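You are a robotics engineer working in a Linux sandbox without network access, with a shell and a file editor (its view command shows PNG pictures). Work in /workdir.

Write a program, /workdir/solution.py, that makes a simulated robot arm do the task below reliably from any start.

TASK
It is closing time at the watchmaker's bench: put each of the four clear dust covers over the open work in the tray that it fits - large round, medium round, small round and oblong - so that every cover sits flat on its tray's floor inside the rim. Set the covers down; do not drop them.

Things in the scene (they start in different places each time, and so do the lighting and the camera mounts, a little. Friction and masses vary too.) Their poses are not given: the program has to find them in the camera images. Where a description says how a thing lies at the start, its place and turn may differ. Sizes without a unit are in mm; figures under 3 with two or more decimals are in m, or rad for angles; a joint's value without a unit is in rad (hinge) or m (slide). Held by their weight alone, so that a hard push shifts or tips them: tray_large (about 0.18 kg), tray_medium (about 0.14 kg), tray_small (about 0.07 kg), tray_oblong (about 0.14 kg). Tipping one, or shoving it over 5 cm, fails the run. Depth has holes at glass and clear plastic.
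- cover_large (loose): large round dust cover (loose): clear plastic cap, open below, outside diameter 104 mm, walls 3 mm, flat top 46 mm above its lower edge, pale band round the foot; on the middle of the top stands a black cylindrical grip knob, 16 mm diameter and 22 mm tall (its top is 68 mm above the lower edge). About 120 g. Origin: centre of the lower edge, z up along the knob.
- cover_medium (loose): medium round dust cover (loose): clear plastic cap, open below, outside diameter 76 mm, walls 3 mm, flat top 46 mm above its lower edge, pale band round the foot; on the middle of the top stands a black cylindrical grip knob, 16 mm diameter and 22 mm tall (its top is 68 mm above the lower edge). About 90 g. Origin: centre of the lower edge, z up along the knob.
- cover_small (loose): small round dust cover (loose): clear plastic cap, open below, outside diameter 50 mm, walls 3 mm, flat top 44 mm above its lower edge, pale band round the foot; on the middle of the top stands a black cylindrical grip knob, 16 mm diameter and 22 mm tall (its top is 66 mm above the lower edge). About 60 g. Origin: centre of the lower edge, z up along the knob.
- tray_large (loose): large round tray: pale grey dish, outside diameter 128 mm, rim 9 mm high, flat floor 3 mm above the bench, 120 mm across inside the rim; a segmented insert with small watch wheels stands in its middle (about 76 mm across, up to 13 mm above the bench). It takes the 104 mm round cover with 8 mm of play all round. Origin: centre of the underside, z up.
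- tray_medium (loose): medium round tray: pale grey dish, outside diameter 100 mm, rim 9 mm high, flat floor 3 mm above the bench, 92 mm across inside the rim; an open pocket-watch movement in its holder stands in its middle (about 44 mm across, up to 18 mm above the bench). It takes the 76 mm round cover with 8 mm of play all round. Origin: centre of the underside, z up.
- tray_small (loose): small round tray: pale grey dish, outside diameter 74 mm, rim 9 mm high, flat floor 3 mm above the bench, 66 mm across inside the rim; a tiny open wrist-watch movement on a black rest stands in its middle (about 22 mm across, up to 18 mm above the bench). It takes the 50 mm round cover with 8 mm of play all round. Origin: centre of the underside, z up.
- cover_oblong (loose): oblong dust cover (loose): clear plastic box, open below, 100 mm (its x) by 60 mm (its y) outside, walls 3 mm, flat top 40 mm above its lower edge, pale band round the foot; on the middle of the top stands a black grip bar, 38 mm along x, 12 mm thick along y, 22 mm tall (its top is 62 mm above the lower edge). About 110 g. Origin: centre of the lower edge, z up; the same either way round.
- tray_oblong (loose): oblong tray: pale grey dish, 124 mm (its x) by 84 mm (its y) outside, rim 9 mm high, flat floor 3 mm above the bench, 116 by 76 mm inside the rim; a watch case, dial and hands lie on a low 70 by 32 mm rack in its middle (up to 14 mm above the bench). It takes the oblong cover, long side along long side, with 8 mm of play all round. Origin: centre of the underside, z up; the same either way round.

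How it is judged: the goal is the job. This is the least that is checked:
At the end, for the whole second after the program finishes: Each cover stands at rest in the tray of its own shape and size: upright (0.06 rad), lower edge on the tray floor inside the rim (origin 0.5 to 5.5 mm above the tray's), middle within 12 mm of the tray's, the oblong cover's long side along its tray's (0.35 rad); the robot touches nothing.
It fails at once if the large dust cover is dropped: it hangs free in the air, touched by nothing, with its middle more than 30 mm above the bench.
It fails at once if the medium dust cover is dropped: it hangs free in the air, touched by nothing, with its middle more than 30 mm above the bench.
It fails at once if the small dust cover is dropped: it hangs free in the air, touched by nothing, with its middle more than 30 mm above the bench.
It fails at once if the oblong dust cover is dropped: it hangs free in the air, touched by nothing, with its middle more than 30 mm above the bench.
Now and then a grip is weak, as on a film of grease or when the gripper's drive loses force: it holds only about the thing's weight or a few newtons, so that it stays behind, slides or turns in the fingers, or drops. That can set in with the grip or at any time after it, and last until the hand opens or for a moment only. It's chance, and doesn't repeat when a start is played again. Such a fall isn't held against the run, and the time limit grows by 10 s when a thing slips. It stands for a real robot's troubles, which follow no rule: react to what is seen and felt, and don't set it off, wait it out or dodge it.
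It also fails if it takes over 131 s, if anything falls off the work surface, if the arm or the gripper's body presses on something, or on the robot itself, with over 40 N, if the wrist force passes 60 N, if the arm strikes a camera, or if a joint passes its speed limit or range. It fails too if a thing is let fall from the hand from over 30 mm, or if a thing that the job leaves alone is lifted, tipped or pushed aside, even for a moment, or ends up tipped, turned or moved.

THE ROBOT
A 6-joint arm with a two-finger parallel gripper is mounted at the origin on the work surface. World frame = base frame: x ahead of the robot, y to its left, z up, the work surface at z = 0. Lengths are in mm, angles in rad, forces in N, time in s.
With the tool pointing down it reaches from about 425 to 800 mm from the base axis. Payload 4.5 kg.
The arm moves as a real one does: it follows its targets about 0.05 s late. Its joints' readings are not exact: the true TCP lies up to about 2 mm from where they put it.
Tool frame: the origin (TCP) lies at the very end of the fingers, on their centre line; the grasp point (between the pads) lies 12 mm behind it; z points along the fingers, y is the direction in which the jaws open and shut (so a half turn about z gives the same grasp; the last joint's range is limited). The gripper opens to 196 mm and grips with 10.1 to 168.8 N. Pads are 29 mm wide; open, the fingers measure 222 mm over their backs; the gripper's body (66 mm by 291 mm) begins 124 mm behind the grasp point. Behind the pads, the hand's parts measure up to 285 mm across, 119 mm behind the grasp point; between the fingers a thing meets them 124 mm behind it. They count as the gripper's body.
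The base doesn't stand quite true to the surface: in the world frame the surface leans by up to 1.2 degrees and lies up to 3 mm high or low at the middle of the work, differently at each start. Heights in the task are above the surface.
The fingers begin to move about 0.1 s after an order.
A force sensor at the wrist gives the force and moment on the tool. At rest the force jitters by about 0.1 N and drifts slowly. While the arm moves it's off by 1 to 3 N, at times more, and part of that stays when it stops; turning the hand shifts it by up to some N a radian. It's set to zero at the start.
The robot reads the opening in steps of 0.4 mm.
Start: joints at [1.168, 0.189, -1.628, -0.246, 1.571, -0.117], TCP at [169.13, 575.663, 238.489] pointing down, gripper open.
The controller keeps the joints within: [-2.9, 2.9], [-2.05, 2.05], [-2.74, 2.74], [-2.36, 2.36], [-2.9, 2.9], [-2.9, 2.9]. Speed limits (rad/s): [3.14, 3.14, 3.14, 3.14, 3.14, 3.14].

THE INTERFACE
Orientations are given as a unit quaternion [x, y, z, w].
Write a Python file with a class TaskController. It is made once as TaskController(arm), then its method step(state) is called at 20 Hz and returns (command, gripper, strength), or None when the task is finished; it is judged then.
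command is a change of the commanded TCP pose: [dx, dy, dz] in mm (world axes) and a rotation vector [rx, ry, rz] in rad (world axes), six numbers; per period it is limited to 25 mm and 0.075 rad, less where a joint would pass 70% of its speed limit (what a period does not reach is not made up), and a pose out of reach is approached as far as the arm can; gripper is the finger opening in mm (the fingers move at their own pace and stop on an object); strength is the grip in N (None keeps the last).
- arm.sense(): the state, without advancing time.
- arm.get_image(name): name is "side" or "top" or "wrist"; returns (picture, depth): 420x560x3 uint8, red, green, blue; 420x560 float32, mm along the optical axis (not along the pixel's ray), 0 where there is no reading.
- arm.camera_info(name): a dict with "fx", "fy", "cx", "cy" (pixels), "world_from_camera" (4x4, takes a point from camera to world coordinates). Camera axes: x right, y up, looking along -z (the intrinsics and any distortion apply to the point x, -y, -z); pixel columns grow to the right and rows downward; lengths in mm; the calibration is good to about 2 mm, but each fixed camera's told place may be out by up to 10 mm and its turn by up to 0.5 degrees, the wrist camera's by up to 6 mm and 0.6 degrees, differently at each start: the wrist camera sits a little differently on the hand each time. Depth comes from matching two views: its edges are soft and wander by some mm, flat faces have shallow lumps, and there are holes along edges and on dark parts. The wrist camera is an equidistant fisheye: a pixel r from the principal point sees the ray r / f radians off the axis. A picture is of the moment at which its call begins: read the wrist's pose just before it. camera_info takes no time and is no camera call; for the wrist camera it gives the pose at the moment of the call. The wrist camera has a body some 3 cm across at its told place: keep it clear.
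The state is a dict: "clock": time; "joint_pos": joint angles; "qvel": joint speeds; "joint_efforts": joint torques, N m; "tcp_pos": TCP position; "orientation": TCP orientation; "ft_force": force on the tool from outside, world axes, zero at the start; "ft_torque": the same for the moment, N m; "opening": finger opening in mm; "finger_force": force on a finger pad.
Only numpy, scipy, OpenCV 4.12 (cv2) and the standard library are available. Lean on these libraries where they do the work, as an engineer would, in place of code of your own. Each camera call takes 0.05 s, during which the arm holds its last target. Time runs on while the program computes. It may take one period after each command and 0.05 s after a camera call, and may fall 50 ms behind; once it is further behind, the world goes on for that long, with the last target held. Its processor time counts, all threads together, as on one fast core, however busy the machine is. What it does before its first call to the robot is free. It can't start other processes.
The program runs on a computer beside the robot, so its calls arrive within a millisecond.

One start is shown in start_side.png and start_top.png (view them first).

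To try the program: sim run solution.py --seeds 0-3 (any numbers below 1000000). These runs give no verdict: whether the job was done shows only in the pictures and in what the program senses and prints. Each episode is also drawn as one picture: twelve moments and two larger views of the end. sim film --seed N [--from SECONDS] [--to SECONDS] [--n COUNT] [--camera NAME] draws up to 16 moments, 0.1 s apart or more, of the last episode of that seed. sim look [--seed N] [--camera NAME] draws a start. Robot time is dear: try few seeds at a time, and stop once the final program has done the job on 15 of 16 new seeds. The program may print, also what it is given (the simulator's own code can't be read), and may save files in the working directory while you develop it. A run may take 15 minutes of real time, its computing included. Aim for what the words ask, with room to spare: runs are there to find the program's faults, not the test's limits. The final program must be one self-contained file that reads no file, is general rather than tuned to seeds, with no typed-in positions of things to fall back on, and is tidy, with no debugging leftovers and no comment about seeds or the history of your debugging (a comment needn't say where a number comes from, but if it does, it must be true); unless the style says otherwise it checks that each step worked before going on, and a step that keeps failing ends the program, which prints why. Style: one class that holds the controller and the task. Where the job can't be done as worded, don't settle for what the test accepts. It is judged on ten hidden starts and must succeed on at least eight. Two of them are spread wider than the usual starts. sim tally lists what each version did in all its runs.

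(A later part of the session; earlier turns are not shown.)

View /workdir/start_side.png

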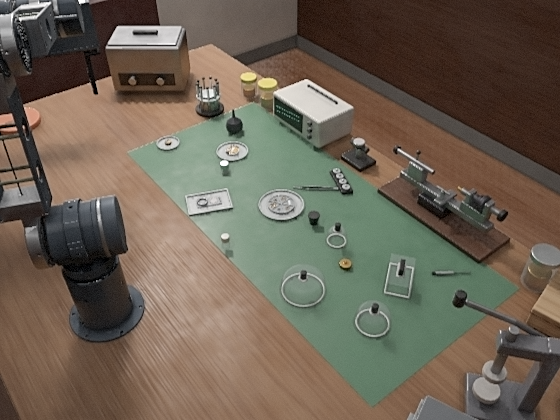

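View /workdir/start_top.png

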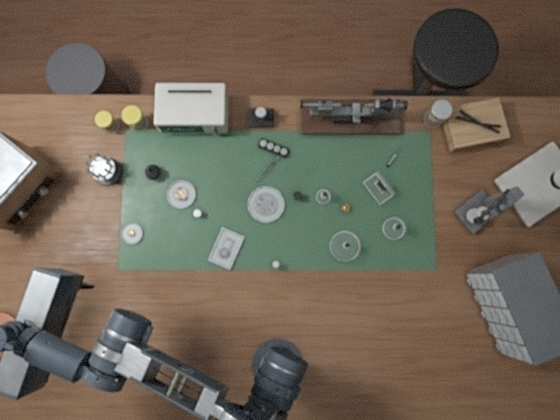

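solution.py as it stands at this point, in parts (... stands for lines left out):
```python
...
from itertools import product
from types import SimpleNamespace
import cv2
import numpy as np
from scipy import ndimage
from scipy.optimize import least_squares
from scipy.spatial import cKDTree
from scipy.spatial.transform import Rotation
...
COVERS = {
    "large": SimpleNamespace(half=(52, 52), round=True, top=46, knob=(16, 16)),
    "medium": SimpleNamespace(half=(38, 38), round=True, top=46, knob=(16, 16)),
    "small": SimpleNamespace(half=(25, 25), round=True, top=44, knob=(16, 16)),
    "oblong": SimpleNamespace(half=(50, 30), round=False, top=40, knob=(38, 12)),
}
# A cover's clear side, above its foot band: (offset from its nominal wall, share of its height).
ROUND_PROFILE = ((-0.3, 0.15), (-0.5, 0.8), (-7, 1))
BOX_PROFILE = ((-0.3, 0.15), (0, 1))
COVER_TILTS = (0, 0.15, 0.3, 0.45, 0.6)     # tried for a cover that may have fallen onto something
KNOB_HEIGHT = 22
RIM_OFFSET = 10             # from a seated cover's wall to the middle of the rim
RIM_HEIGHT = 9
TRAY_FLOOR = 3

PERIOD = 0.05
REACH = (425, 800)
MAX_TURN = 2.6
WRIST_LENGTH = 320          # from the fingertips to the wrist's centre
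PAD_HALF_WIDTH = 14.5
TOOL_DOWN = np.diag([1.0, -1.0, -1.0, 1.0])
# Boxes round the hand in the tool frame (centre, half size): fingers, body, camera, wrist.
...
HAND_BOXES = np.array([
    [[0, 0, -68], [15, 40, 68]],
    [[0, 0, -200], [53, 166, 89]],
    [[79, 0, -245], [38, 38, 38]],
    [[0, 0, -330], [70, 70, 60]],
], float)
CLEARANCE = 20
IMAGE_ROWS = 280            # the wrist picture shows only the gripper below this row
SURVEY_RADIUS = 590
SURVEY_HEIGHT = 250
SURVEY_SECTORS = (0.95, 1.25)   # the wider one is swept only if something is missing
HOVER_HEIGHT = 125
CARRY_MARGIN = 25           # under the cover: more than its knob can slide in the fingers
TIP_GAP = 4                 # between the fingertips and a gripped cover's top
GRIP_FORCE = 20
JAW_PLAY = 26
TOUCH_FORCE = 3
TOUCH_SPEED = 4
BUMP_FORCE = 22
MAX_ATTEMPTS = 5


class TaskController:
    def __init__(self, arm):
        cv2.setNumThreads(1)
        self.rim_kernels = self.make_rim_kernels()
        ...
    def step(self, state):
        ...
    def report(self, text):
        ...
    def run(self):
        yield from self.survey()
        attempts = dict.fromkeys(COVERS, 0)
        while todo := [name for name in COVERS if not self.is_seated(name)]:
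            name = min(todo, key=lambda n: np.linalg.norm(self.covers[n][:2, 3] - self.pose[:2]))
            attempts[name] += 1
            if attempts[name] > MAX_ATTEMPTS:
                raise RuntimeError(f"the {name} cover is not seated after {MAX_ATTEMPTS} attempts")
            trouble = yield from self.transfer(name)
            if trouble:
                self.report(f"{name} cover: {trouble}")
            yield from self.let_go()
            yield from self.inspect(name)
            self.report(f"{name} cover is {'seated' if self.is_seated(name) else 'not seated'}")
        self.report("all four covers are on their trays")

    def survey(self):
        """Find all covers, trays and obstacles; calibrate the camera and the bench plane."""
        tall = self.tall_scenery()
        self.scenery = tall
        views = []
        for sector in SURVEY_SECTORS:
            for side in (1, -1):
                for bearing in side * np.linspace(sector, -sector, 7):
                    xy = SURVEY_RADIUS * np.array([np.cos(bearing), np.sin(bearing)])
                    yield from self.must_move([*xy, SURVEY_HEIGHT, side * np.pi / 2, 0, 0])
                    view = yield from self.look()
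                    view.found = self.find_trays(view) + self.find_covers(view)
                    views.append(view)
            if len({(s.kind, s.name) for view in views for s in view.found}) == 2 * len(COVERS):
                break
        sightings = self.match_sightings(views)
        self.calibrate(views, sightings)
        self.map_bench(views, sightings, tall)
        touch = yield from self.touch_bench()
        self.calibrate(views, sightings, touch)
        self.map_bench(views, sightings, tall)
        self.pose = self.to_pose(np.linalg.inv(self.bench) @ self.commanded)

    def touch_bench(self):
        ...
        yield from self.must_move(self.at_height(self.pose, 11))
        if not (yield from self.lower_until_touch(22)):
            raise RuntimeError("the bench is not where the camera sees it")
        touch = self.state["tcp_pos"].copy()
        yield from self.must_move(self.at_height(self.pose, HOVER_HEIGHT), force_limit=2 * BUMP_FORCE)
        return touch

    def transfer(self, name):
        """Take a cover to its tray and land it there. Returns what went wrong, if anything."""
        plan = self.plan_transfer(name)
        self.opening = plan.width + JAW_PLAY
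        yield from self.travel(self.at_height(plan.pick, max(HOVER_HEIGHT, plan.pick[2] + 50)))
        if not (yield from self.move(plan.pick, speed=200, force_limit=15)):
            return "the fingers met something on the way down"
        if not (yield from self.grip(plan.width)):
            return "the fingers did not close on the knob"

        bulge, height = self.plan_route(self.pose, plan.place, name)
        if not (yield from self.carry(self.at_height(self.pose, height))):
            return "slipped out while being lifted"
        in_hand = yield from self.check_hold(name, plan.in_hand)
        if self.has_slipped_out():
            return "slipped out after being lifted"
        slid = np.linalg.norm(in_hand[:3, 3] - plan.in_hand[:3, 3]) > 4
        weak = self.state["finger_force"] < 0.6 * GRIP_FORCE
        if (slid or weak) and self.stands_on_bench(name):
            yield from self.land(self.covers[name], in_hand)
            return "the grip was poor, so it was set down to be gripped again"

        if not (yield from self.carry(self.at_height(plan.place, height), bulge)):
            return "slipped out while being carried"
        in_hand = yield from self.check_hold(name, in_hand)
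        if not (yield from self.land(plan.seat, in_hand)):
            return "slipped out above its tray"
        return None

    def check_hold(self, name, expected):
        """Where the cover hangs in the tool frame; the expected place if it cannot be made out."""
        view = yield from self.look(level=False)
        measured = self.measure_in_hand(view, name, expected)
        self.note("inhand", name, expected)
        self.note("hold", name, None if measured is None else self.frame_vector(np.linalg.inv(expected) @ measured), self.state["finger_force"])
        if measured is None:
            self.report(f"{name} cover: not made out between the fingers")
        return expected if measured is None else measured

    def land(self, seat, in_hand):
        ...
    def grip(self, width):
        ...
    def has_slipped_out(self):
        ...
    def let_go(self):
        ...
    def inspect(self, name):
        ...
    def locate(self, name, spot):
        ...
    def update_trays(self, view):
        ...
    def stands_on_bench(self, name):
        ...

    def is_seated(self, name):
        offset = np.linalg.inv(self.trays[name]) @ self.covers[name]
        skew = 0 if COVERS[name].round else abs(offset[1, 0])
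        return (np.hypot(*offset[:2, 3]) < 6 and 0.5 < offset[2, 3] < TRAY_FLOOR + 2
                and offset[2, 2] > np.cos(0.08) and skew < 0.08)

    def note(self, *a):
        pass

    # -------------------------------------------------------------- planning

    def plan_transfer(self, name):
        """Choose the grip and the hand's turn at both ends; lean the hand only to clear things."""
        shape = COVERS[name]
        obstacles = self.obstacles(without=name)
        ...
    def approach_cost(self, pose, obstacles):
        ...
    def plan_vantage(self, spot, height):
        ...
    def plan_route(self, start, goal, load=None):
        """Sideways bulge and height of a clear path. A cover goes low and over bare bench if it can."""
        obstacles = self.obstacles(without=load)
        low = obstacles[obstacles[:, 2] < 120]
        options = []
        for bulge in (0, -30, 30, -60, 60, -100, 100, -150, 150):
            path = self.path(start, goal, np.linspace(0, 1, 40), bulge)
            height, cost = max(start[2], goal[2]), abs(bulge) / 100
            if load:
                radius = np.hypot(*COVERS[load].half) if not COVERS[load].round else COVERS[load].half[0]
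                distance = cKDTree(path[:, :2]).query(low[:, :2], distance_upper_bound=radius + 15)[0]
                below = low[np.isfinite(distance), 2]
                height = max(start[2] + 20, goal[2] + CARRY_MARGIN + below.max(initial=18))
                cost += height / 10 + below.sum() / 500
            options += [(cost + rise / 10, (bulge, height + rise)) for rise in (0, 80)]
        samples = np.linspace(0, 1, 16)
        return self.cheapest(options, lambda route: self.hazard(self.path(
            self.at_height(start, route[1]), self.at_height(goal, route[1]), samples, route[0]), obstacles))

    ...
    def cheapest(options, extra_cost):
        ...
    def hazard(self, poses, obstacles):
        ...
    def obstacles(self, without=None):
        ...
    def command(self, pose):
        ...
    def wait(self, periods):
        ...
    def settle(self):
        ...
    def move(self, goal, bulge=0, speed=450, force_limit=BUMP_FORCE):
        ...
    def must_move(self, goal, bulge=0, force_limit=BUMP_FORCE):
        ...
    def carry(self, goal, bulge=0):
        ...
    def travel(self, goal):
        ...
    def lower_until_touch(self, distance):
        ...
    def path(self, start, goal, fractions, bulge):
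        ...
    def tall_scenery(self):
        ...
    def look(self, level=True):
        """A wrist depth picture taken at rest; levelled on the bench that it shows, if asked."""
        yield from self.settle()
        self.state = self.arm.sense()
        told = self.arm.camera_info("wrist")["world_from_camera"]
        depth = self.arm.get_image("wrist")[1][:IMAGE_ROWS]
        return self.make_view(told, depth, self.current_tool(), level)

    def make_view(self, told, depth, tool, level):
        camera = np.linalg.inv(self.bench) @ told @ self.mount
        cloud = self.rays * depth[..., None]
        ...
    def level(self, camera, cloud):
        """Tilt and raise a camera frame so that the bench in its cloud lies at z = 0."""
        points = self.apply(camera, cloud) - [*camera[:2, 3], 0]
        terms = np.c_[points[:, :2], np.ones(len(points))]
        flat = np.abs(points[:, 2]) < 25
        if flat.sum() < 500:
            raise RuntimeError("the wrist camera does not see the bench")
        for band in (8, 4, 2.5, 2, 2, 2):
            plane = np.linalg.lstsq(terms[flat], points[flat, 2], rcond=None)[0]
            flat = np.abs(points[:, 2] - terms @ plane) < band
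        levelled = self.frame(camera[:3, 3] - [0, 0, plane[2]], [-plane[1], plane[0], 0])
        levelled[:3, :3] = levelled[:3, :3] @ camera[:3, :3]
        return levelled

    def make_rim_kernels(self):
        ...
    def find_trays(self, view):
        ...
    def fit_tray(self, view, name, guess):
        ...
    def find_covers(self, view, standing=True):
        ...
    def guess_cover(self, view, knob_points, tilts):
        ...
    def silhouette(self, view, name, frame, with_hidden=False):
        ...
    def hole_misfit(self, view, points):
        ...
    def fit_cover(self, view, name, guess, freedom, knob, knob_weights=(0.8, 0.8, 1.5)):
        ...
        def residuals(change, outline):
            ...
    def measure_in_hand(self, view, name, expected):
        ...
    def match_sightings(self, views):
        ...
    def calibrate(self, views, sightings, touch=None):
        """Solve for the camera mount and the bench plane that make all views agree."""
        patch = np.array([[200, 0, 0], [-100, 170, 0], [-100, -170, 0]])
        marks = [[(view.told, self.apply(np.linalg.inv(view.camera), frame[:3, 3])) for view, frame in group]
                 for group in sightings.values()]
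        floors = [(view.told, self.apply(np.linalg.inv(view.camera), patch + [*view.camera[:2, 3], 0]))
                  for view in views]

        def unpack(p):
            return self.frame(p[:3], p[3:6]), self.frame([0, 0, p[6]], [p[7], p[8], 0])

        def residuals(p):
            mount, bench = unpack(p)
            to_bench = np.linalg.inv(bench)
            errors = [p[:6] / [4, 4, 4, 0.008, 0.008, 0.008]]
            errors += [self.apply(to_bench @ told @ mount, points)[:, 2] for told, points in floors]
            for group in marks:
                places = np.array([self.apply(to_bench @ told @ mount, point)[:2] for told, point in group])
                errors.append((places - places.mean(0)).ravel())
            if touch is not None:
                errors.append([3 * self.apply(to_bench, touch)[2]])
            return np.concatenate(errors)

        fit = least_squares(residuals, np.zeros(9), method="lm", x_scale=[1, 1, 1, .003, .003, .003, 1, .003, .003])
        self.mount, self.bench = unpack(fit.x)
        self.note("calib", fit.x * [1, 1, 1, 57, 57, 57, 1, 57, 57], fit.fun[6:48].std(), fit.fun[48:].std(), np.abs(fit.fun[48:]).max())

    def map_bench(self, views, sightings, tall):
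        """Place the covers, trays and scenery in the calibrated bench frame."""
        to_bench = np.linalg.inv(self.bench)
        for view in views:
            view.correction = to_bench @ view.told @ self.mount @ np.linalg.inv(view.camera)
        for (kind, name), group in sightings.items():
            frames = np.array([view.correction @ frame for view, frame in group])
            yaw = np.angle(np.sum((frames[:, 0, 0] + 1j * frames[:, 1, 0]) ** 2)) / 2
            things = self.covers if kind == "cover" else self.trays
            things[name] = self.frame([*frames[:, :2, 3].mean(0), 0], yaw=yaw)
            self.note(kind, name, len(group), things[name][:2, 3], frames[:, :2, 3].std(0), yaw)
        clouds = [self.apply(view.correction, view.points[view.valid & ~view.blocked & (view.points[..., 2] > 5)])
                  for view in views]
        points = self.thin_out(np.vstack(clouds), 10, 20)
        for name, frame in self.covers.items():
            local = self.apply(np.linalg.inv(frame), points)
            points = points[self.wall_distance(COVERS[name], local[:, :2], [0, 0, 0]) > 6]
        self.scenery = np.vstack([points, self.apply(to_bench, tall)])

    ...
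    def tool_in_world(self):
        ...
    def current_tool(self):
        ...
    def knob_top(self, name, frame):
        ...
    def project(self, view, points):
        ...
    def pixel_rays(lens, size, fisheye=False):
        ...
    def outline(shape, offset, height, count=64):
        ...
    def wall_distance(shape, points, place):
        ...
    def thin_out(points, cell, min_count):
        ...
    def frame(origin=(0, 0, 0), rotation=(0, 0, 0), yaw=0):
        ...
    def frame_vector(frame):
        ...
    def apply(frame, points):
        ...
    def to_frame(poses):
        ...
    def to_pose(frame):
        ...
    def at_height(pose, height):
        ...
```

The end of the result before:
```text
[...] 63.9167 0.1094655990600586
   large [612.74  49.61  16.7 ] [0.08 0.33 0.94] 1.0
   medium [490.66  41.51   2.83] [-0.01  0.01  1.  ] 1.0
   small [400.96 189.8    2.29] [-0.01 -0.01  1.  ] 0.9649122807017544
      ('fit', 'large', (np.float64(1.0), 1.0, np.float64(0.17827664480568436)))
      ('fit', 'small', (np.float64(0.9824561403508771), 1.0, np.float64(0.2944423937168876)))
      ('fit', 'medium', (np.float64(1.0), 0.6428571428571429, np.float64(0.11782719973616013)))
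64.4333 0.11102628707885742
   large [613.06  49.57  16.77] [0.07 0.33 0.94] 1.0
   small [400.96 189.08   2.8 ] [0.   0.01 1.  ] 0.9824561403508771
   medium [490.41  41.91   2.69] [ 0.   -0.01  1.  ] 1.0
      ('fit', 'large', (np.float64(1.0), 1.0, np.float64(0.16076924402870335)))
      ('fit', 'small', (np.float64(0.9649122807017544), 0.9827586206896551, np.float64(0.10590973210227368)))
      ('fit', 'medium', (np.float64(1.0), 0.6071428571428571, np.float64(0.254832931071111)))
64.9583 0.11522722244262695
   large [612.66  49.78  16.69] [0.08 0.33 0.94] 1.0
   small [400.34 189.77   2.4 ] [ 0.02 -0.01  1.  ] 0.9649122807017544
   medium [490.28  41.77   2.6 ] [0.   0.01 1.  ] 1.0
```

```bash
cd /workdir; python3 - <<'E'
import re
s=open('solution.py').read()
def rep(a,b):
    global s
    assert s.count(a)==1,(s.count(a),a); s=s.replace(a,b)
rep("    def note(self, *a):\n        pass\n\n","")
s="".join(l for l in s.splitlines(True) if "self.note(" not in l)
rep("trouble = yield from self.transfer(name)","trouble = yield from self.transfer(name, may_regrip=attempts[name] <= 2)")
rep("def transfer(self, name):","def transfer(self, name, may_regrip):")
rep("if (slid or weak) and self.stands_on_bench(name):","if (slid or weak) and may_regrip and self.stands_on_bench(name):")
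rep("MAX_ATTEMPTS = 5","MAX_ATTEMPTS = 6")
rep("np.abs(points[:, 2]) < 25","np.abs(points[:, 2]) < 30")
rep("(view.points[..., 2] > 5)])","(view.points[..., 2] > 4)])")
rep('''        fit = least_squares(residuals, np.zeros(9), method="lm", x_scale=[1, 1, 1, .003, .003, .003, 1, .003, .003])
''','''        scale = [1, 1, 1, 0.003, 0.003, 0.003, 1, 0.003, 0.003]
        fit = least_squares(residuals, np.zeros(9), x_scale=scale, loss="soft_l1", f_scale=2, ftol=1e-6)
        if fit.fun.std() > 3:
            raise RuntimeError("the survey's views do not agree")
''')
rep('''        self.pose = self.to_pose(np.linalg.inv(self.bench) @ self.commanded)

    def touch''','''
    def touch''')
rep('''        self.mount, self.bench = unpack(fit.x)
''','''        self.mount, self.bench = unpack(fit.x)
        self.pose = self.to_pose(np.linalg.inv(self.bench) @ self.commanded)
''')
rep('''        tall = self.tall_scenery()
        self.scenery = tall
''','''        tall = self.tall_scenery()
''')
rep("radius = np.hypot(*COVERS[load].half) if not COVERS[load].round else COVERS[load].half[0]","shape = COVERS[load]\n                radius = shape.half[0] if shape.round else np.hypot(*shape.half)")
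rep("below.max(initial=18)","below.max(initial=WORK_HEIGHT)")
rep("TRAY_FLOOR = 3\n","TRAY_FLOOR = 3\nWORK_HEIGHT = 18            # the tallest work in a tray\n")
rep('''        return self.make_view(told, depth, self.current_tool(), level)

    def make_view(self, told, depth, tool, level):
''','''        return self.make_view(told, depth, self.current_tool(), level)

    def make_view(self, told, depth, tool, level):
        """A depth picture's points, its holes, and the part of it that the hand blocks."""
''')
open('solution.py','w').write(s)
E
cat solution.py | sed -n 1,480p; awk 'length>120' solution.py
```

```text
"""Put four clear dust covers on their trays.

The wrist camera sweeps the bench twice, facing opposite ways. A cover shows in
its depth as a hole with a knob in it, a tray as a raised rim. The two sweeps
and one touch of the bench also calibrate the camera mount and the bench plane.
Each cover is then gripped by its knob, measured in the hand, lowered until it
is felt to land, and inspected. One that slips is found and picked up again.

Lengths are in mm. Frames are 4x4 matrices in the bench frame (z = 0 on the
surface) unless named otherwise. A hand "pose" is [x, y, z, turn, lean, roll],
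turn being the heading of the tool's x axis away from the radial direction.
"""
from itertools import product
from types import SimpleNamespace

import cv2
import numpy as np
from scipy import ndimage
from scipy.optimize import least_squares
from scipy.spatial import cKDTree
from scipy.spatial.transform import Rotation

# Per cover: half length and half width, height of the flat top, the knob's size along x and y.
COVERS = {
    "large": SimpleNamespace(half=(52, 52), round=True, top=46, knob=(16, 16)),
    "medium": SimpleNamespace(half=(38, 38), round=True, top=46, knob=(16, 16)),
    "small": SimpleNamespace(half=(25, 25), round=True, top=44, knob=(16, 16)),
    "oblong": SimpleNamespace(half=(50, 30), round=False, top=40, knob=(38, 12)),
}
# A cover's clear side, above its foot band: (offset from its nominal wall, share of its height).
ROUND_PROFILE = ((-0.3, 0.15), (-0.5, 0.8), (-7, 1))
BOX_PROFILE = ((-0.3, 0.15), (0, 1))
COVER_TILTS = (0, 0.15, 0.3, 0.45, 0.6)     # tried for a cover that may have fallen onto something
KNOB_HEIGHT = 22
RIM_OFFSET = 10             # from a seated cover's wall to the middle of the rim
RIM_HEIGHT = 9
TRAY_FLOOR = 3
WORK_HEIGHT = 18            # the tallest work in a tray

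PERIOD = 0.05
REACH = (425, 800)
MAX_TURN = 2.6
WRIST_LENGTH = 320          # from the fingertips to the wrist's centre
PAD_HALF_WIDTH = 14.5
TOOL_DOWN = np.diag([1.0, -1.0, -1.0, 1.0])
# Boxes round the hand in the tool frame (centre, half size): fingers, body, camera, wrist.
# All but the fingers are 20 mm oversize, as only the coarse fixed cameras see tall things.
HAND_BOXES = np.array([
    [[0, 0, -68], [15, 40, 68]],
    [[0, 0, -200], [53, 166, 89]],
    [[79, 0, -245], [38, 38, 38]],
    [[0, 0, -330], [70, 70, 60]],
], float)
CLEARANCE = 20
IMAGE_ROWS = 280            # the wrist picture shows only the gripper below this row

SURVEY_RADIUS = 590
SURVEY_HEIGHT = 250
SURVEY_SECTORS = (0.95, 1.25)   # the wider one is swept only if something is missing
HOVER_HEIGHT = 125
CARRY_MARGIN = 25           # under the cover: more than its knob can slide in the fingers
TIP_GAP = 4                 # between the fingertips and a gripped cover's top
GRIP_FORCE = 20
JAW_PLAY = 26
TOUCH_FORCE = 3
TOUCH_SPEED = 4
BUMP_FORCE = 22
MAX_ATTEMPTS = 6


class TaskController:
    def __init__(self, arm):
        cv2.setNumThreads(1)
        self.rim_kernels = self.make_rim_kernels()
        self.arm = arm
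        self.state = arm.sense()
        self.lens = arm.camera_info("wrist")
        self.rays = self.pixel_rays(self.lens, (IMAGE_ROWS, 560), fisheye=True)
        self.bench = np.eye(4)              # world from bench
        self.mount = np.eye(4)              # correction of the wrist camera's told pose
        self.commanded = self.tool_in_world()
        self.pose = self.to_pose(self.commanded)
        self.opening = 0
        self.held_width = None              # the jaws' opening on a knob that is being carried
        self.covers, self.trays = {}, {}
        self.scenery = np.empty((0, 3))
        self.job = self.run()

    def step(self, state):
        self.state = state
        try:
            return next(self.job, None)
        except RuntimeError as reason:
            self.report(f"giving up: {reason}")
            return None

    def report(self, text):
        print(f"[{self.state['clock']:5.1f} s] {text}")

    # ------------------------------------------------------------------ task

    def run(self):
        yield from self.survey()
        attempts = dict.fromkeys(COVERS, 0)
        while todo := [name for name in COVERS if not self.is_seated(name)]:
            name = min(todo, key=lambda n: np.linalg.norm(self.covers[n][:2, 3] - self.pose[:2]))
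            attempts[name] += 1
            if attempts[name] > MAX_ATTEMPTS:
                raise RuntimeError(f"the {name} cover is not seated after {MAX_ATTEMPTS} attempts")
            trouble = yield from self.transfer(name, may_regrip=attempts[name] <= 2)
            if trouble:
                self.report(f"{name} cover: {trouble}")
            yield from self.let_go()
            yield from self.inspect(name)
            self.report(f"{name} cover is {'seated' if self.is_seated(name) else 'not seated'}")
        self.report("all four covers are on their trays")

    def survey(self):
        """Find all covers, trays and obstacles; calibrate the camera and the bench plane."""
        tall = self.tall_scenery()
        views = []
        for sector in SURVEY_SECTORS:
            for side in (1, -1):
                for bearing in side * np.linspace(sector, -sector, 7):
                    xy = SURVEY_RADIUS * np.array([np.cos(bearing), np.sin(bearing)])
                    yield from self.must_move([*xy, SURVEY_HEIGHT, side * np.pi / 2, 0, 0])
                    view = yield from self.look()
                    view.found = self.find_trays(view) + self.find_covers(view)
                    views.append(view)
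            if len({(s.kind, s.name) for view in views for s in view.found}) == 2 * len(COVERS):
                break
        sightings = self.match_sightings(views)
        self.calibrate(views, sightings)
        self.map_bench(views, sightings, tall)
        touch = yield from self.touch_bench()
        self.calibrate(views, sightings, touch)
        self.map_bench(views, sightings, tall)

    def touch_bench(self):
        """Feel for the surface at a bare spot and return that point in the world frame."""
        bearings = np.arctan2(self.pose[1], self.pose[0]) * np.linspace(0.4, 0.9, 12)
        spots = np.array([[r * np.cos(a), r * np.sin(a)] for r, a in product(range(460, 660, 20), bearings)])
        room = cKDTree(self.obstacles()[:, :2]).query(spots)[0]
        spot = spots[np.argmax(np.minimum(room, 70) - 0.02 * np.linalg.norm(spots - self.pose[:2], axis=1))]
        yield from self.must_move([*spot, HOVER_HEIGHT, self.pose[3], 0, 0])
        yield from self.must_move(self.at_height(self.pose, 11))
        if not (yield from self.lower_until_touch(22)):
            raise RuntimeError("the bench is not where the camera sees it")
        touch = self.state["tcp_pos"].copy()
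        yield from self.must_move(self.at_height(self.pose, HOVER_HEIGHT), force_limit=2 * BUMP_FORCE)
        return touch

    def transfer(self, name, may_regrip):
        """Take a cover to its tray and land it there. Returns what went wrong, if anything."""
        plan = self.plan_transfer(name)
        self.opening = plan.width + JAW_PLAY
        yield from self.travel(self.at_height(plan.pick, max(HOVER_HEIGHT, plan.pick[2] + 50)))
        if not (yield from self.move(plan.pick, speed=200, force_limit=15)):
            return "the fingers met something on the way down"
        if not (yield from self.grip(plan.width)):
            return "the fingers did not close on the knob"

        bulge, height = self.plan_route(self.pose, plan.place, name)
        if not (yield from self.carry(self.at_height(self.pose, height))):
            return "slipped out while being lifted"
        in_hand = yield from self.check_hold(name, plan.in_hand)
        if self.has_slipped_out():
            return "slipped out after being lifted"
        slid = np.linalg.norm(in_hand[:3, 3] - plan.in_hand[:3, 3]) > 4
        weak = self.state["finger_force"] < 0.6 * GRIP_FORCE
        if (slid or weak) and may_regrip and self.stands_on_bench(name):
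            yield from self.land(self.covers[name], in_hand)
            return "the grip was poor, so it was set down to be gripped again"

        if not (yield from self.carry(self.at_height(plan.place, height), bulge)):
            return "slipped out while being carried"
        in_hand = yield from self.check_hold(name, in_hand)
        if not (yield from self.land(plan.seat, in_hand)):
            return "slipped out above its tray"
        return None

    def check_hold(self, name, expected):
        """Where the cover hangs in the tool frame; the expected place if it cannot be made out."""
        view = yield from self.look(level=False)
        measured = self.measure_in_hand(view, name, expected)
        if measured is None:
            self.report(f"{name} cover: not made out between the fingers")
        return expected if measured is None else measured

    def land(self, seat, in_hand):
        """Lower the held cover onto a seat until it is felt to stand; false if it slips out first."""
        pose = self.to_pose(seat @ np.linalg.inv(in_hand))
        if not self.has_slipped_out():
            if not (yield from self.move(self.at_height(pose, pose[2] + 5), speed=120, force_limit=10)):
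                yield from self.move(self.at_height(self.pose, self.pose[2] + 4))
        landed = yield from self.lower_until_touch(self.pose[2] - pose[2] + KNOB_HEIGHT + 5)
        if not landed and not self.has_slipped_out():
            raise RuntimeError("the cover was not felt to land")
        return landed

    def grip(self, width):
        """Close on a knob; true if the jaws stop at its width."""
        yield from self.settle()
        self.opening = 0
        for _ in range(40):
            yield from self.wait(1)
            if self.state["finger_force"] > 0.6 * GRIP_FORCE or self.state["opening"] < width - 4:
                break
        yield from self.wait(3)
        if abs(self.state["opening"] - width) > 4:
            return False
        self.held_width = self.state["opening"]
        return True

    def has_slipped_out(self):
        return self.held_width is not None and self.state["opening"] < self.held_width - 3

    def let_go(self):
        """Ease the jaws and rise a little before opening, so that the fingertips cannot drag the cover."""
        width, self.held_width = self.state["opening"], None
        for play, height in ((6, self.pose[2] + 4), (JAW_PLAY, max(HOVER_HEIGHT, self.pose[2] + 50))):
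            self.opening = width + play
            for _ in range(30):
                yield from self.wait(1)
                if self.state["opening"] > width + 0.6 * play:
                    break
            else:
                raise RuntimeError("the gripper does not open")
            yield from self.must_move(self.at_height(self.pose, height), force_limit=2 * BUMP_FORCE)

    def inspect(self, name):
        """Find a cover again where the hand left or lost it, and any neighbour that it has shifted."""
        seen = yield from self.locate(name, self.pose[:2])
        for other, sighting in seen.items():
            if np.linalg.norm(self.knob_top(other, sighting.frame) - self.knob_top(other, self.covers[other])) > 6:
                yield from self.locate(other, sighting.frame[:2, 3])

    def locate(self, name, spot):
        """Measure a cover from straight above, searching from higher up if need be. Returns all seen."""
        height = HOVER_HEIGHT
        for _ in range(5):
            yield from self.travel(self.plan_vantage(spot, height))
            view = yield from self.look()
            self.update_trays(view)
            seen = {sighting.name: sighting for sighting in self.find_covers(view, standing=False)}
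            if name not in seen:
                height = min(height + 90, 305)
                continue
            self.covers[name] = seen[name].frame
            knob = self.knob_top(name, self.covers[name])[:2]
            if np.linalg.norm(knob - spot) < 35:
                return seen
            spot, height = knob, HOVER_HEIGHT
        raise RuntimeError(f"the {name} cover cannot be found with its knob up")

    def update_trays(self, view):
        """Follow any tray in view that has been nudged."""
        fits = self.find_trays(view)
        for name, frame in self.trays.items():
            fits.append(self.fit_tray(view, name, [*frame[:2, 3], np.arctan2(frame[1, 0], frame[0, 0])]))
        for fit in fits:
            if fit and fit.visible > 0.45 and fit.score > 0.8:
                offset = np.linalg.inv(self.trays[fit.name]) @ fit.frame
                turned = not COVERS[fit.name].round and abs(offset[1, 0]) > 0.05
                if turned or 2.5 < np.hypot(*offset[:2, 3]) < 60:
                    self.trays[fit.name] = fit.frame

    def stands_on_bench(self, name):
        return abs(self.covers[name][2, 3]) < 2 and self.covers[name][2, 2] > np.cos(0.06)

    def is_seated(self, name):
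        offset = np.linalg.inv(self.trays[name]) @ self.covers[name]
        skew = 0 if COVERS[name].round else abs(offset[1, 0])
        return (np.hypot(*offset[:2, 3]) < 6 and 0.5 < offset[2, 3] < TRAY_FLOOR + 2
                and offset[2, 2] > np.cos(0.08) and skew < 0.08)

    # -------------------------------------------------------------- planning

    def plan_transfer(self, name):
        """Choose the grip and the hand's turn at both ends; lean the hand only to clear things."""
        shape = COVERS[name]
        obstacles = self.obstacles(without=name)
        grip_yaws = np.arange(0, 2 * np.pi, np.pi / (8 if shape.round else 2))
        seat_yaws = grip_yaws if shape.round else (0, np.pi)
        best = None
        for lean in (0, 0.2, -0.2, 0.35, -0.35):
            tip = shape.top + TIP_GAP + PAD_HALF_WIDTH * abs(np.sin(lean))
            grip = self.frame([-8 * np.sin(lean), 0, tip], [0, lean, 0]) @ TOOL_DOWN
            place_costs = {}
            for grip_yaw in grip_yaws:
                hold = self.frame(yaw=grip_yaw) @ grip
                pick = self.to_pose(self.covers[name] @ hold)
                by_the_ends = not shape.round and abs(np.sin(grip_yaw)) > 0.5
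                pick_cost = (self.approach_cost(pick, obstacles) + abs(pick[3] - self.pose[3])
                             + 10 * abs(pick[5]) + 8 * by_the_ends)
                for seat_yaw in seat_yaws:
                    seat = self.trays[name] @ self.frame([0, 0, TRAY_FLOOR], yaw=seat_yaw)
                    key = round((seat_yaw + grip_yaw) * 8 / np.pi) % 16
                    if key not in place_costs:
                        place = self.to_pose(seat @ hold)
                        place_costs[key] = place, self.approach_cost(place, obstacles)
                    place, place_cost = place_costs[key]
                    cost = pick_cost + place_cost + abs(place[3] - pick[3]) + 40 * abs(lean)
                    if best is None or cost < best.cost:
                        best = SimpleNamespace(cost=cost, pick=pick, place=place, seat=seat,
                                               in_hand=np.linalg.inv(hold), width=shape.knob[not by_the_ends])
            if best.cost < 8:
                break
        if best.cost > 200:
            raise RuntimeError(f"no room for the hand at the {name} cover or its tray")
        return best

    def approach_cost(self, pose, obstacles):
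        poses = np.array([pose, self.at_height(pose, HOVER_HEIGHT)])
        return self.hazard(poses, obstacles) + 0.6 * abs(pose[3])

    def plan_vantage(self, spot, height):
        """A clear pose, near the present turn, that has the camera above a spot."""
        obstacles = self.obstacles()
        options = []
        for turn, back, rise in product(self.pose[3] + np.arange(-6, 7) * 0.5, (70, 40), (0, 70)):
            heading = np.arctan2(spot[1], spot[0]) + turn
            xy = spot - back * np.array([np.cos(heading), np.sin(heading)])
            pose = self.to_pose(self.frame([*xy, height + rise], yaw=heading) @ TOOL_DOWN)
            options.append((abs(pose[3] - self.pose[3]) + rise / 50 - back / 50, pose))
        return self.cheapest(options, lambda pose: self.hazard(pose[None], obstacles))

    def plan_route(self, start, goal, load=None):
        """Sideways bulge and height of a clear path. A cover goes low and over bare bench if it can."""
        obstacles = self.obstacles(without=load)
        low = obstacles[obstacles[:, 2] < 120]
        options = []
        for bulge in (0, -30, 30, -60, 60, -100, 100, -150, 150):
            path = self.path(start, goal, np.linspace(0, 1, 40), bulge)
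            height, cost = max(start[2], goal[2]), abs(bulge) / 100
            if load:
                shape = COVERS[load]
                radius = shape.half[0] if shape.round else np.hypot(*shape.half)
                distance = cKDTree(path[:, :2]).query(low[:, :2], distance_upper_bound=radius + 15)[0]
                below = low[np.isfinite(distance), 2]
                height = max(start[2] + 20, goal[2] + CARRY_MARGIN + below.max(initial=WORK_HEIGHT))
                cost += height / 10 + below.sum() / 500
            options += [(cost + rise / 10, (bulge, height + rise)) for rise in (0, 80)]
        samples = np.linspace(0, 1, 16)
        return self.cheapest(options, lambda route: self.hazard(self.path(
            self.at_height(start, route[1]), self.at_height(goal, route[1]), samples, route[0]), obstacles))

    @staticmethod
    def cheapest(options, extra_cost):
        """The best of (cost, option) pairs, working out the extra cost only where it can matter."""
        best_cost, best = np.inf, None
        for cost, option in sorted(options, key=lambda pair: pair[0]):
            if cost >= best_cost:
                break
            cost += extra_cost(option)
            if cost < best_cost:
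                best_cost, best = cost, option
        return best

    def hazard(self, poses, obstacles):
        """Cost of coming close to obstacles or leaving the arm's range; zero if the poses are clear."""
        frames = self.to_frame(poses)
        obstacles = obstacles[obstacles[:, 2] > poses[:, 2].min() - CLEARANCE]
        gap = CLEARANCE
        for frame in frames:
            near = obstacles[np.abs(obstacles[:, :2] - frame[:2, 3]).max(1) < 260]
            local = (near - frame[:3, 3]) @ frame[:3, :3]
            outside = (np.abs(local[:, None] - HAND_BOXES[:, 0]) - HAND_BOXES[:, 1]).max(2)
            gap = outside.min(initial=gap)
        radii = np.hypot(*(frames[:, :2, 3] - WRIST_LENGTH * frames[:, :2, 2]).T)
        overreach = max(0, REACH[0] - radii.min(), radii.max() - REACH[1])
        return 5 * (CLEARANCE - gap) + 2 * overreach + 1000 * (np.abs(poses[:, 3]).max() > MAX_TURN)

    def obstacles(self, without=None):
        """The scenery's points, and the covers where they now stand."""
        points = [self.scenery]
        for name, frame in self.covers.items():
            if name != without:
                shape = COVERS[name]
                body = np.vstack([self.outline(shape, 0, shape.top, 32), [0, 0, shape.top + KNOB_HEIGHT]])
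                points.append(self.apply(frame, body))
        return np.vstack(points)

    # ---------------------------------------------------------------- motion

    def command(self, pose):
        """The order that moves the commanded pose to the given one."""
        self.pose = np.array(pose, float)
        target = self.bench @ self.to_frame(self.pose)
        shift = target[:3, 3] - self.commanded[:3, 3]
        turn = Rotation.from_matrix(target[:3, :3] @ self.commanded[:3, :3].T).as_rotvec()
        self.commanded = target
        return np.r_[shift, turn], self.opening, GRIP_FORCE

    def wait(self, periods):
        for _ in range(periods):
            yield self.command(self.pose)

    def settle(self):
        """Wait for rest, then make up anything that the controller's limits cut from the orders."""
        for _ in range(4):
            yield from self.wait(2)
            for _ in range(12):
                if np.abs(self.state["qvel"]).max() < 0.015:
                    break
                yield from self.wait(1)
            actual = self.tool_in_world()
            error = self.frame_vector(np.linalg.inv(actual) @ self.commanded)
            if np.linalg.norm(error[:3]) < 2.5 and np.linalg.norm(error[3:]) < 0.015:
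                return
            goal, self.commanded = self.pose, actual
            self.pose = self.to_pose(self.current_tool())
            yield from self.move(goal)
        raise RuntimeError("the arm does not reach its target")

    def move(self, goal, bulge=0, speed=450, force_limit=BUMP_FORCE):
        """Move smoothly; stop and return False on a bump or if the cover leaves the fingers."""
        start, goal = self.pose, np.array(goal, float)
        speed, acceleration = (min(speed, 320), 700) if self.held_width else (speed, 2000)
        probe = self.to_frame(self.path(start, goal, np.linspace(0, 1, 21), bulge))
        length = 20 * np.linalg.norm(np.diff(probe[:, :3, 3], axis=0), axis=1).max()
        turns = Rotation.from_matrix(probe[:, :3, :3])
        angle = max(20 * (turns[1:] * turns[:-1].inv()).magnitude().max(), abs(goal[3] - start[3]))
        if length < 0.2 and angle < 0.002:
            return True
        duration = max(1.5 * length / speed, np.sqrt(6 * length / acceleration),
                       1.5 * angle / 1.4, np.sqrt(angle))
        t = np.linspace(0, 1, int(np.ceil(duration / PERIOD)) + 1)[1:]
        rest_force = self.state["ft_force"]
        for pose in self.path(start, goal, t * t * (3 - 2 * t), bulge):
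            yield self.command(pose)
            if self.has_slipped_out():
                yield self.command(self.at_height(pose, max(pose[2], self.current_tool()[2, 3])))
                return False
            if np.linalg.norm(self.state["ft_force"] - rest_force) > force_limit:
                yield self.command(self.to_pose(self.current_tool()))
                return False
        return True

    def must_move(self, goal, bulge=0, force_limit=BUMP_FORCE):
        if not (yield from self.move(goal, bulge, force_limit=force_limit)):
            raise RuntimeError("the hand bumped into something")

    def carry(self, goal, bulge=0):
        """Move with a cover in the hand; false if it slips out."""
        if not (yield from self.move(goal, bulge)) and not self.has_slipped_out():
            raise RuntimeError("the hand or its cover bumped into something")
        return not self.has_slipped_out()

    def travel(self, goal):
        """Move the empty hand along a clear route."""
        bulge, height = self.plan_route(self.pose, goal)
        if height > max(self.pose[2], goal[2]):
            yield from self.must_move(self.at_height(self.pose, height))
            yield from self.must_move(self.at_height(goal, height), bulge)
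            bulge = 0
        yield from self.must_move(goal, bulge)

    def lower_until_touch(self, distance):
        """Creep down; true once the hand or its load is felt to stand on something."""
        yield from self.settle()
        rest_force = self.state["ft_force"][2]
        for _ in range(int(distance / (TOUCH_SPEED * PERIOD))):
            yield self.command(self.at_height(self.pose, self.pose[2] - TOUCH_SPEED * PERIOD))
            if self.has_slipped_out():
                return False
            if self.state["ft_force"][2] - rest_force > TOUCH_FORCE:
                yield self.command(self.at_height(self.pose, self.pose[2] + TOUCH_SPEED * PERIOD))
                yield from self.wait(1)
                return True
        return False

    def path(self, start, goal, fractions, bulge):
        """Poses along a swing about the base, bulged outwards in the middle."""
        ends = [np.r_[np.hypot(p[0], p[1]), np.arctan2(p[1], p[0]), p[2:]] for p in (start, goal)]
        poses = ends[0] + np.outer(fractions, ends[1] - ends[0])
        radius, bearing = poses[:, 0] + bulge * np.sin(np.pi * fractions), poses[:, 1]
        return np.c_[radius * np.cos(bearing), radius * np.sin(bearing), poses[:, 2:]]

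    # ------------------------------------------------------------ perception
```

```bash
cd /workdir; python3 - <<'E'
s=open('solution.py').read()
a='''        if height > max(self.pose[2], goal[2]):
            yield from self.must_move(self.at_height(self.pose, height))
            yield from self.must_move(self.at_height(goal, height), bulge)
            bulge = 0
        yield from self.must_move(goal, bulge)
'''
assert a in s
s=s.replace(a,'''        yield from self.must_move(self.at_height(self.pose, height))
        yield from self.must_move(self.at_height(goal, height), bulge)
        yield from self.must_move(goal)
''')
open('solution.py','w').write(s)
E
cat > inject.py <<'E'

np.set_printoptions(precision=2, suppress=True)
Base = TaskController
class TaskController(Base):
    n = 0; done = set(); left = None; cur = None; armed = False
    def transfer(s, name, may_regrip):
        s.cur = name; s.n = 0; print('   pick', name, s.covers[name][:3,3], s.covers[name][:3,2])
        return (yield from Base.transfer(s, name, may_regrip))
    def carry(s, goal, bulge=0):
        s.n += 1; s.armed = s.n == 2 and s.cur not in s.done and len(s.done) < 3; s.goal = goal
        r = yield from Base.carry(s, goal, bulge); s.armed = False
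        return r
    def step(s, st):
        r = Base.step(s, st)
        if s.armed:
            o = s.obstacles(without=s.cur); o = o[(o[:,2]>17)&(o[:,2]<100)]
            d = np.linalg.norm(o[:,:2]-s.pose[:2],axis=1).min()
            if d < COVERS[s.cur].half[0]+22:
                s.armed = False; s.done = s.done | {s.cur}; s.left = 3; print('INJECT', st['clock'], st['tcp_pos'])
        if r is not None and s.left:
            s.left -= 1; r = (r[0], (s.held_width or 16) + 4, r[2])
        return r
E
cat solution.py inject.py > devdrop.py; sim run devdrop.py --seeds 107-109 | cut -c1-170
```

```text
seed 107: ran (72.65 s, 2.35 s of it while the program computed)
  peaks (forces smoothed over 0.04 s; joint_speed as a share of its limit): {'wrist_N': 10.5, 'joint_speed': 0.44}
  printed:
       pick small [404.63 413.32   0.  ] [0. 0. 1.]
    [ 33.3 s] small cover is seated
       pick medium [ 467.21 -155.93    0.  ] [0. 0. 1.]
    [ 42.9 s] medium cover is seated
       pick large [ 558.61 -296.84    0.  ] [0. 0. 1.]
    INJECT 47.6417 [ 613.48 -106.3   110.95]
    [ 48.0 s] large cover: slipped out while being carried
    [ 50.0 s] large cover is not seated
       pick large [603.65 -10.93   3.52] [-0.07  0.01  1.  ]
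    [ 59.0 s] large cover is seated
       pick oblong [ 379.22 -347.92    0.  ] [0. 0. 1.]
    [ 71.2 s] oblong cover is seated
    [ 71.2 s] all four covers are on their trays
seed 108: ran (86.98 s, 2.77 s of it while the program computed)
  peaks (forces smoothed over 0.04 s; joint_speed as a share of its limit): {'wrist_N': 9.65, 'joint_speed': 0.44}
  printed:
       pick oblong [505.79 321.87   0.  ] [0. 0. 1.]
    INJECT 26.0667 [503.75 321.29 122.07]
    [ 26.5 s] oblong cover: slipped out while being carried
    [ 28.5 s] oblong cover is not seated
       pick small [435.32 218.09   0.  ] [0. 0. 1.]
    [ 30.8 s] small cover: slipped out while being lifted
    [ 32.6 s] small cover is not seated
       pick small [434.71 217.53  -0.48] [-0.01  0.01  1.  ]
    [ 37.5 s] small cover: the grip was poor, so it was set down to be gripped again
    [ 39.4 s] small cover is not seated
       pick small [435.21 218.16  -0.41] [-0.01  0.01  1.  ]
    [ 50.4 s] small cover is seated
       pick medium [ 542.94 -128.18    0.  ] [0. 0. 1.]
    [ 59.5 s] medium cover is seated
       pick oblong [516.44 303.74  -0.88] [-0.01 -0.01  1.  ]
    [ 70.1 s] oblong cover is seated
       pick large [662.12 259.48   0.  ] [0. 0. 1.]
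    INJECT 74.7917 [636.03  42.53 101.93]
    [ 75.2 s] large cover: slipped out while being carried
    [ 77.0 s] large cover is not seated
       pick large [627.5  -38.01  -0.88] [-0.  0.  1.]
    [ 85.4 s] large cover is seated
    [ 85.4 s] all four covers are on their trays
seed 109: ran (82.98 s, 2.78 s of it while the program computed)
  peaks (forces smoothed over 0.04 s; joint_speed as a share of its limit): {'wrist_N': 9.23, 'joint_speed': 0.44}
  printed:
       pick medium [508.56 467.57   0.  ] [0. 0. 1.]
    INJECT 29.1833 [626.94  39.32 113.7 ]
    [ 29.6 s] medium cover: slipped out while being carried
    [ 31.5 s] medium cover is not seated
       pick medium [603.97 -46.96  -0.58] [0. 0. 1.]
    [ 41.1 s] medium cover is seated
       pick small [ 440.66 -423.08    0.  ] [0. 0. 1.]
    INJECT 45.475 [ 535.19 -242.96  101.6 ]
    [ 45.9 s] small cover: slipped out while being carried
    [ 48.5 s] small cover is not seated
       pick small [ 555.19 -194.76   -0.66] [-0.02 -0.02  1.  ]
    [ 57.6 s] small cover is seated
       pick large [441.79  13.35   0.  ] [0. 0. 1.]
    [ 66.5 s] large cover is seated
       pick oblong [ 629.39 -281.03    0.  ] [0. 0. 1.]
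    INJECT 70.95 [643.11 -77.68 109.94]
    [ 71.3 s] oblong cover: slipped out while being carried
    [ 73.2 s] oblong cover is not seated
       pick oblong [629.27  -2.76   3.92] [-0.13  0.06  0.99]
    [ 81.5 s] oblong cover is seated
    [ 81.5 s] all four covers are on their trays
seed 107 drawn, picture: /workdir/pics/film_17_107.png
seed 108 drawn, picture: /workdir/pics/film_17_108.png
seed 109 drawn, picture: /workdir/pics/film_17_109.png
3 run
```

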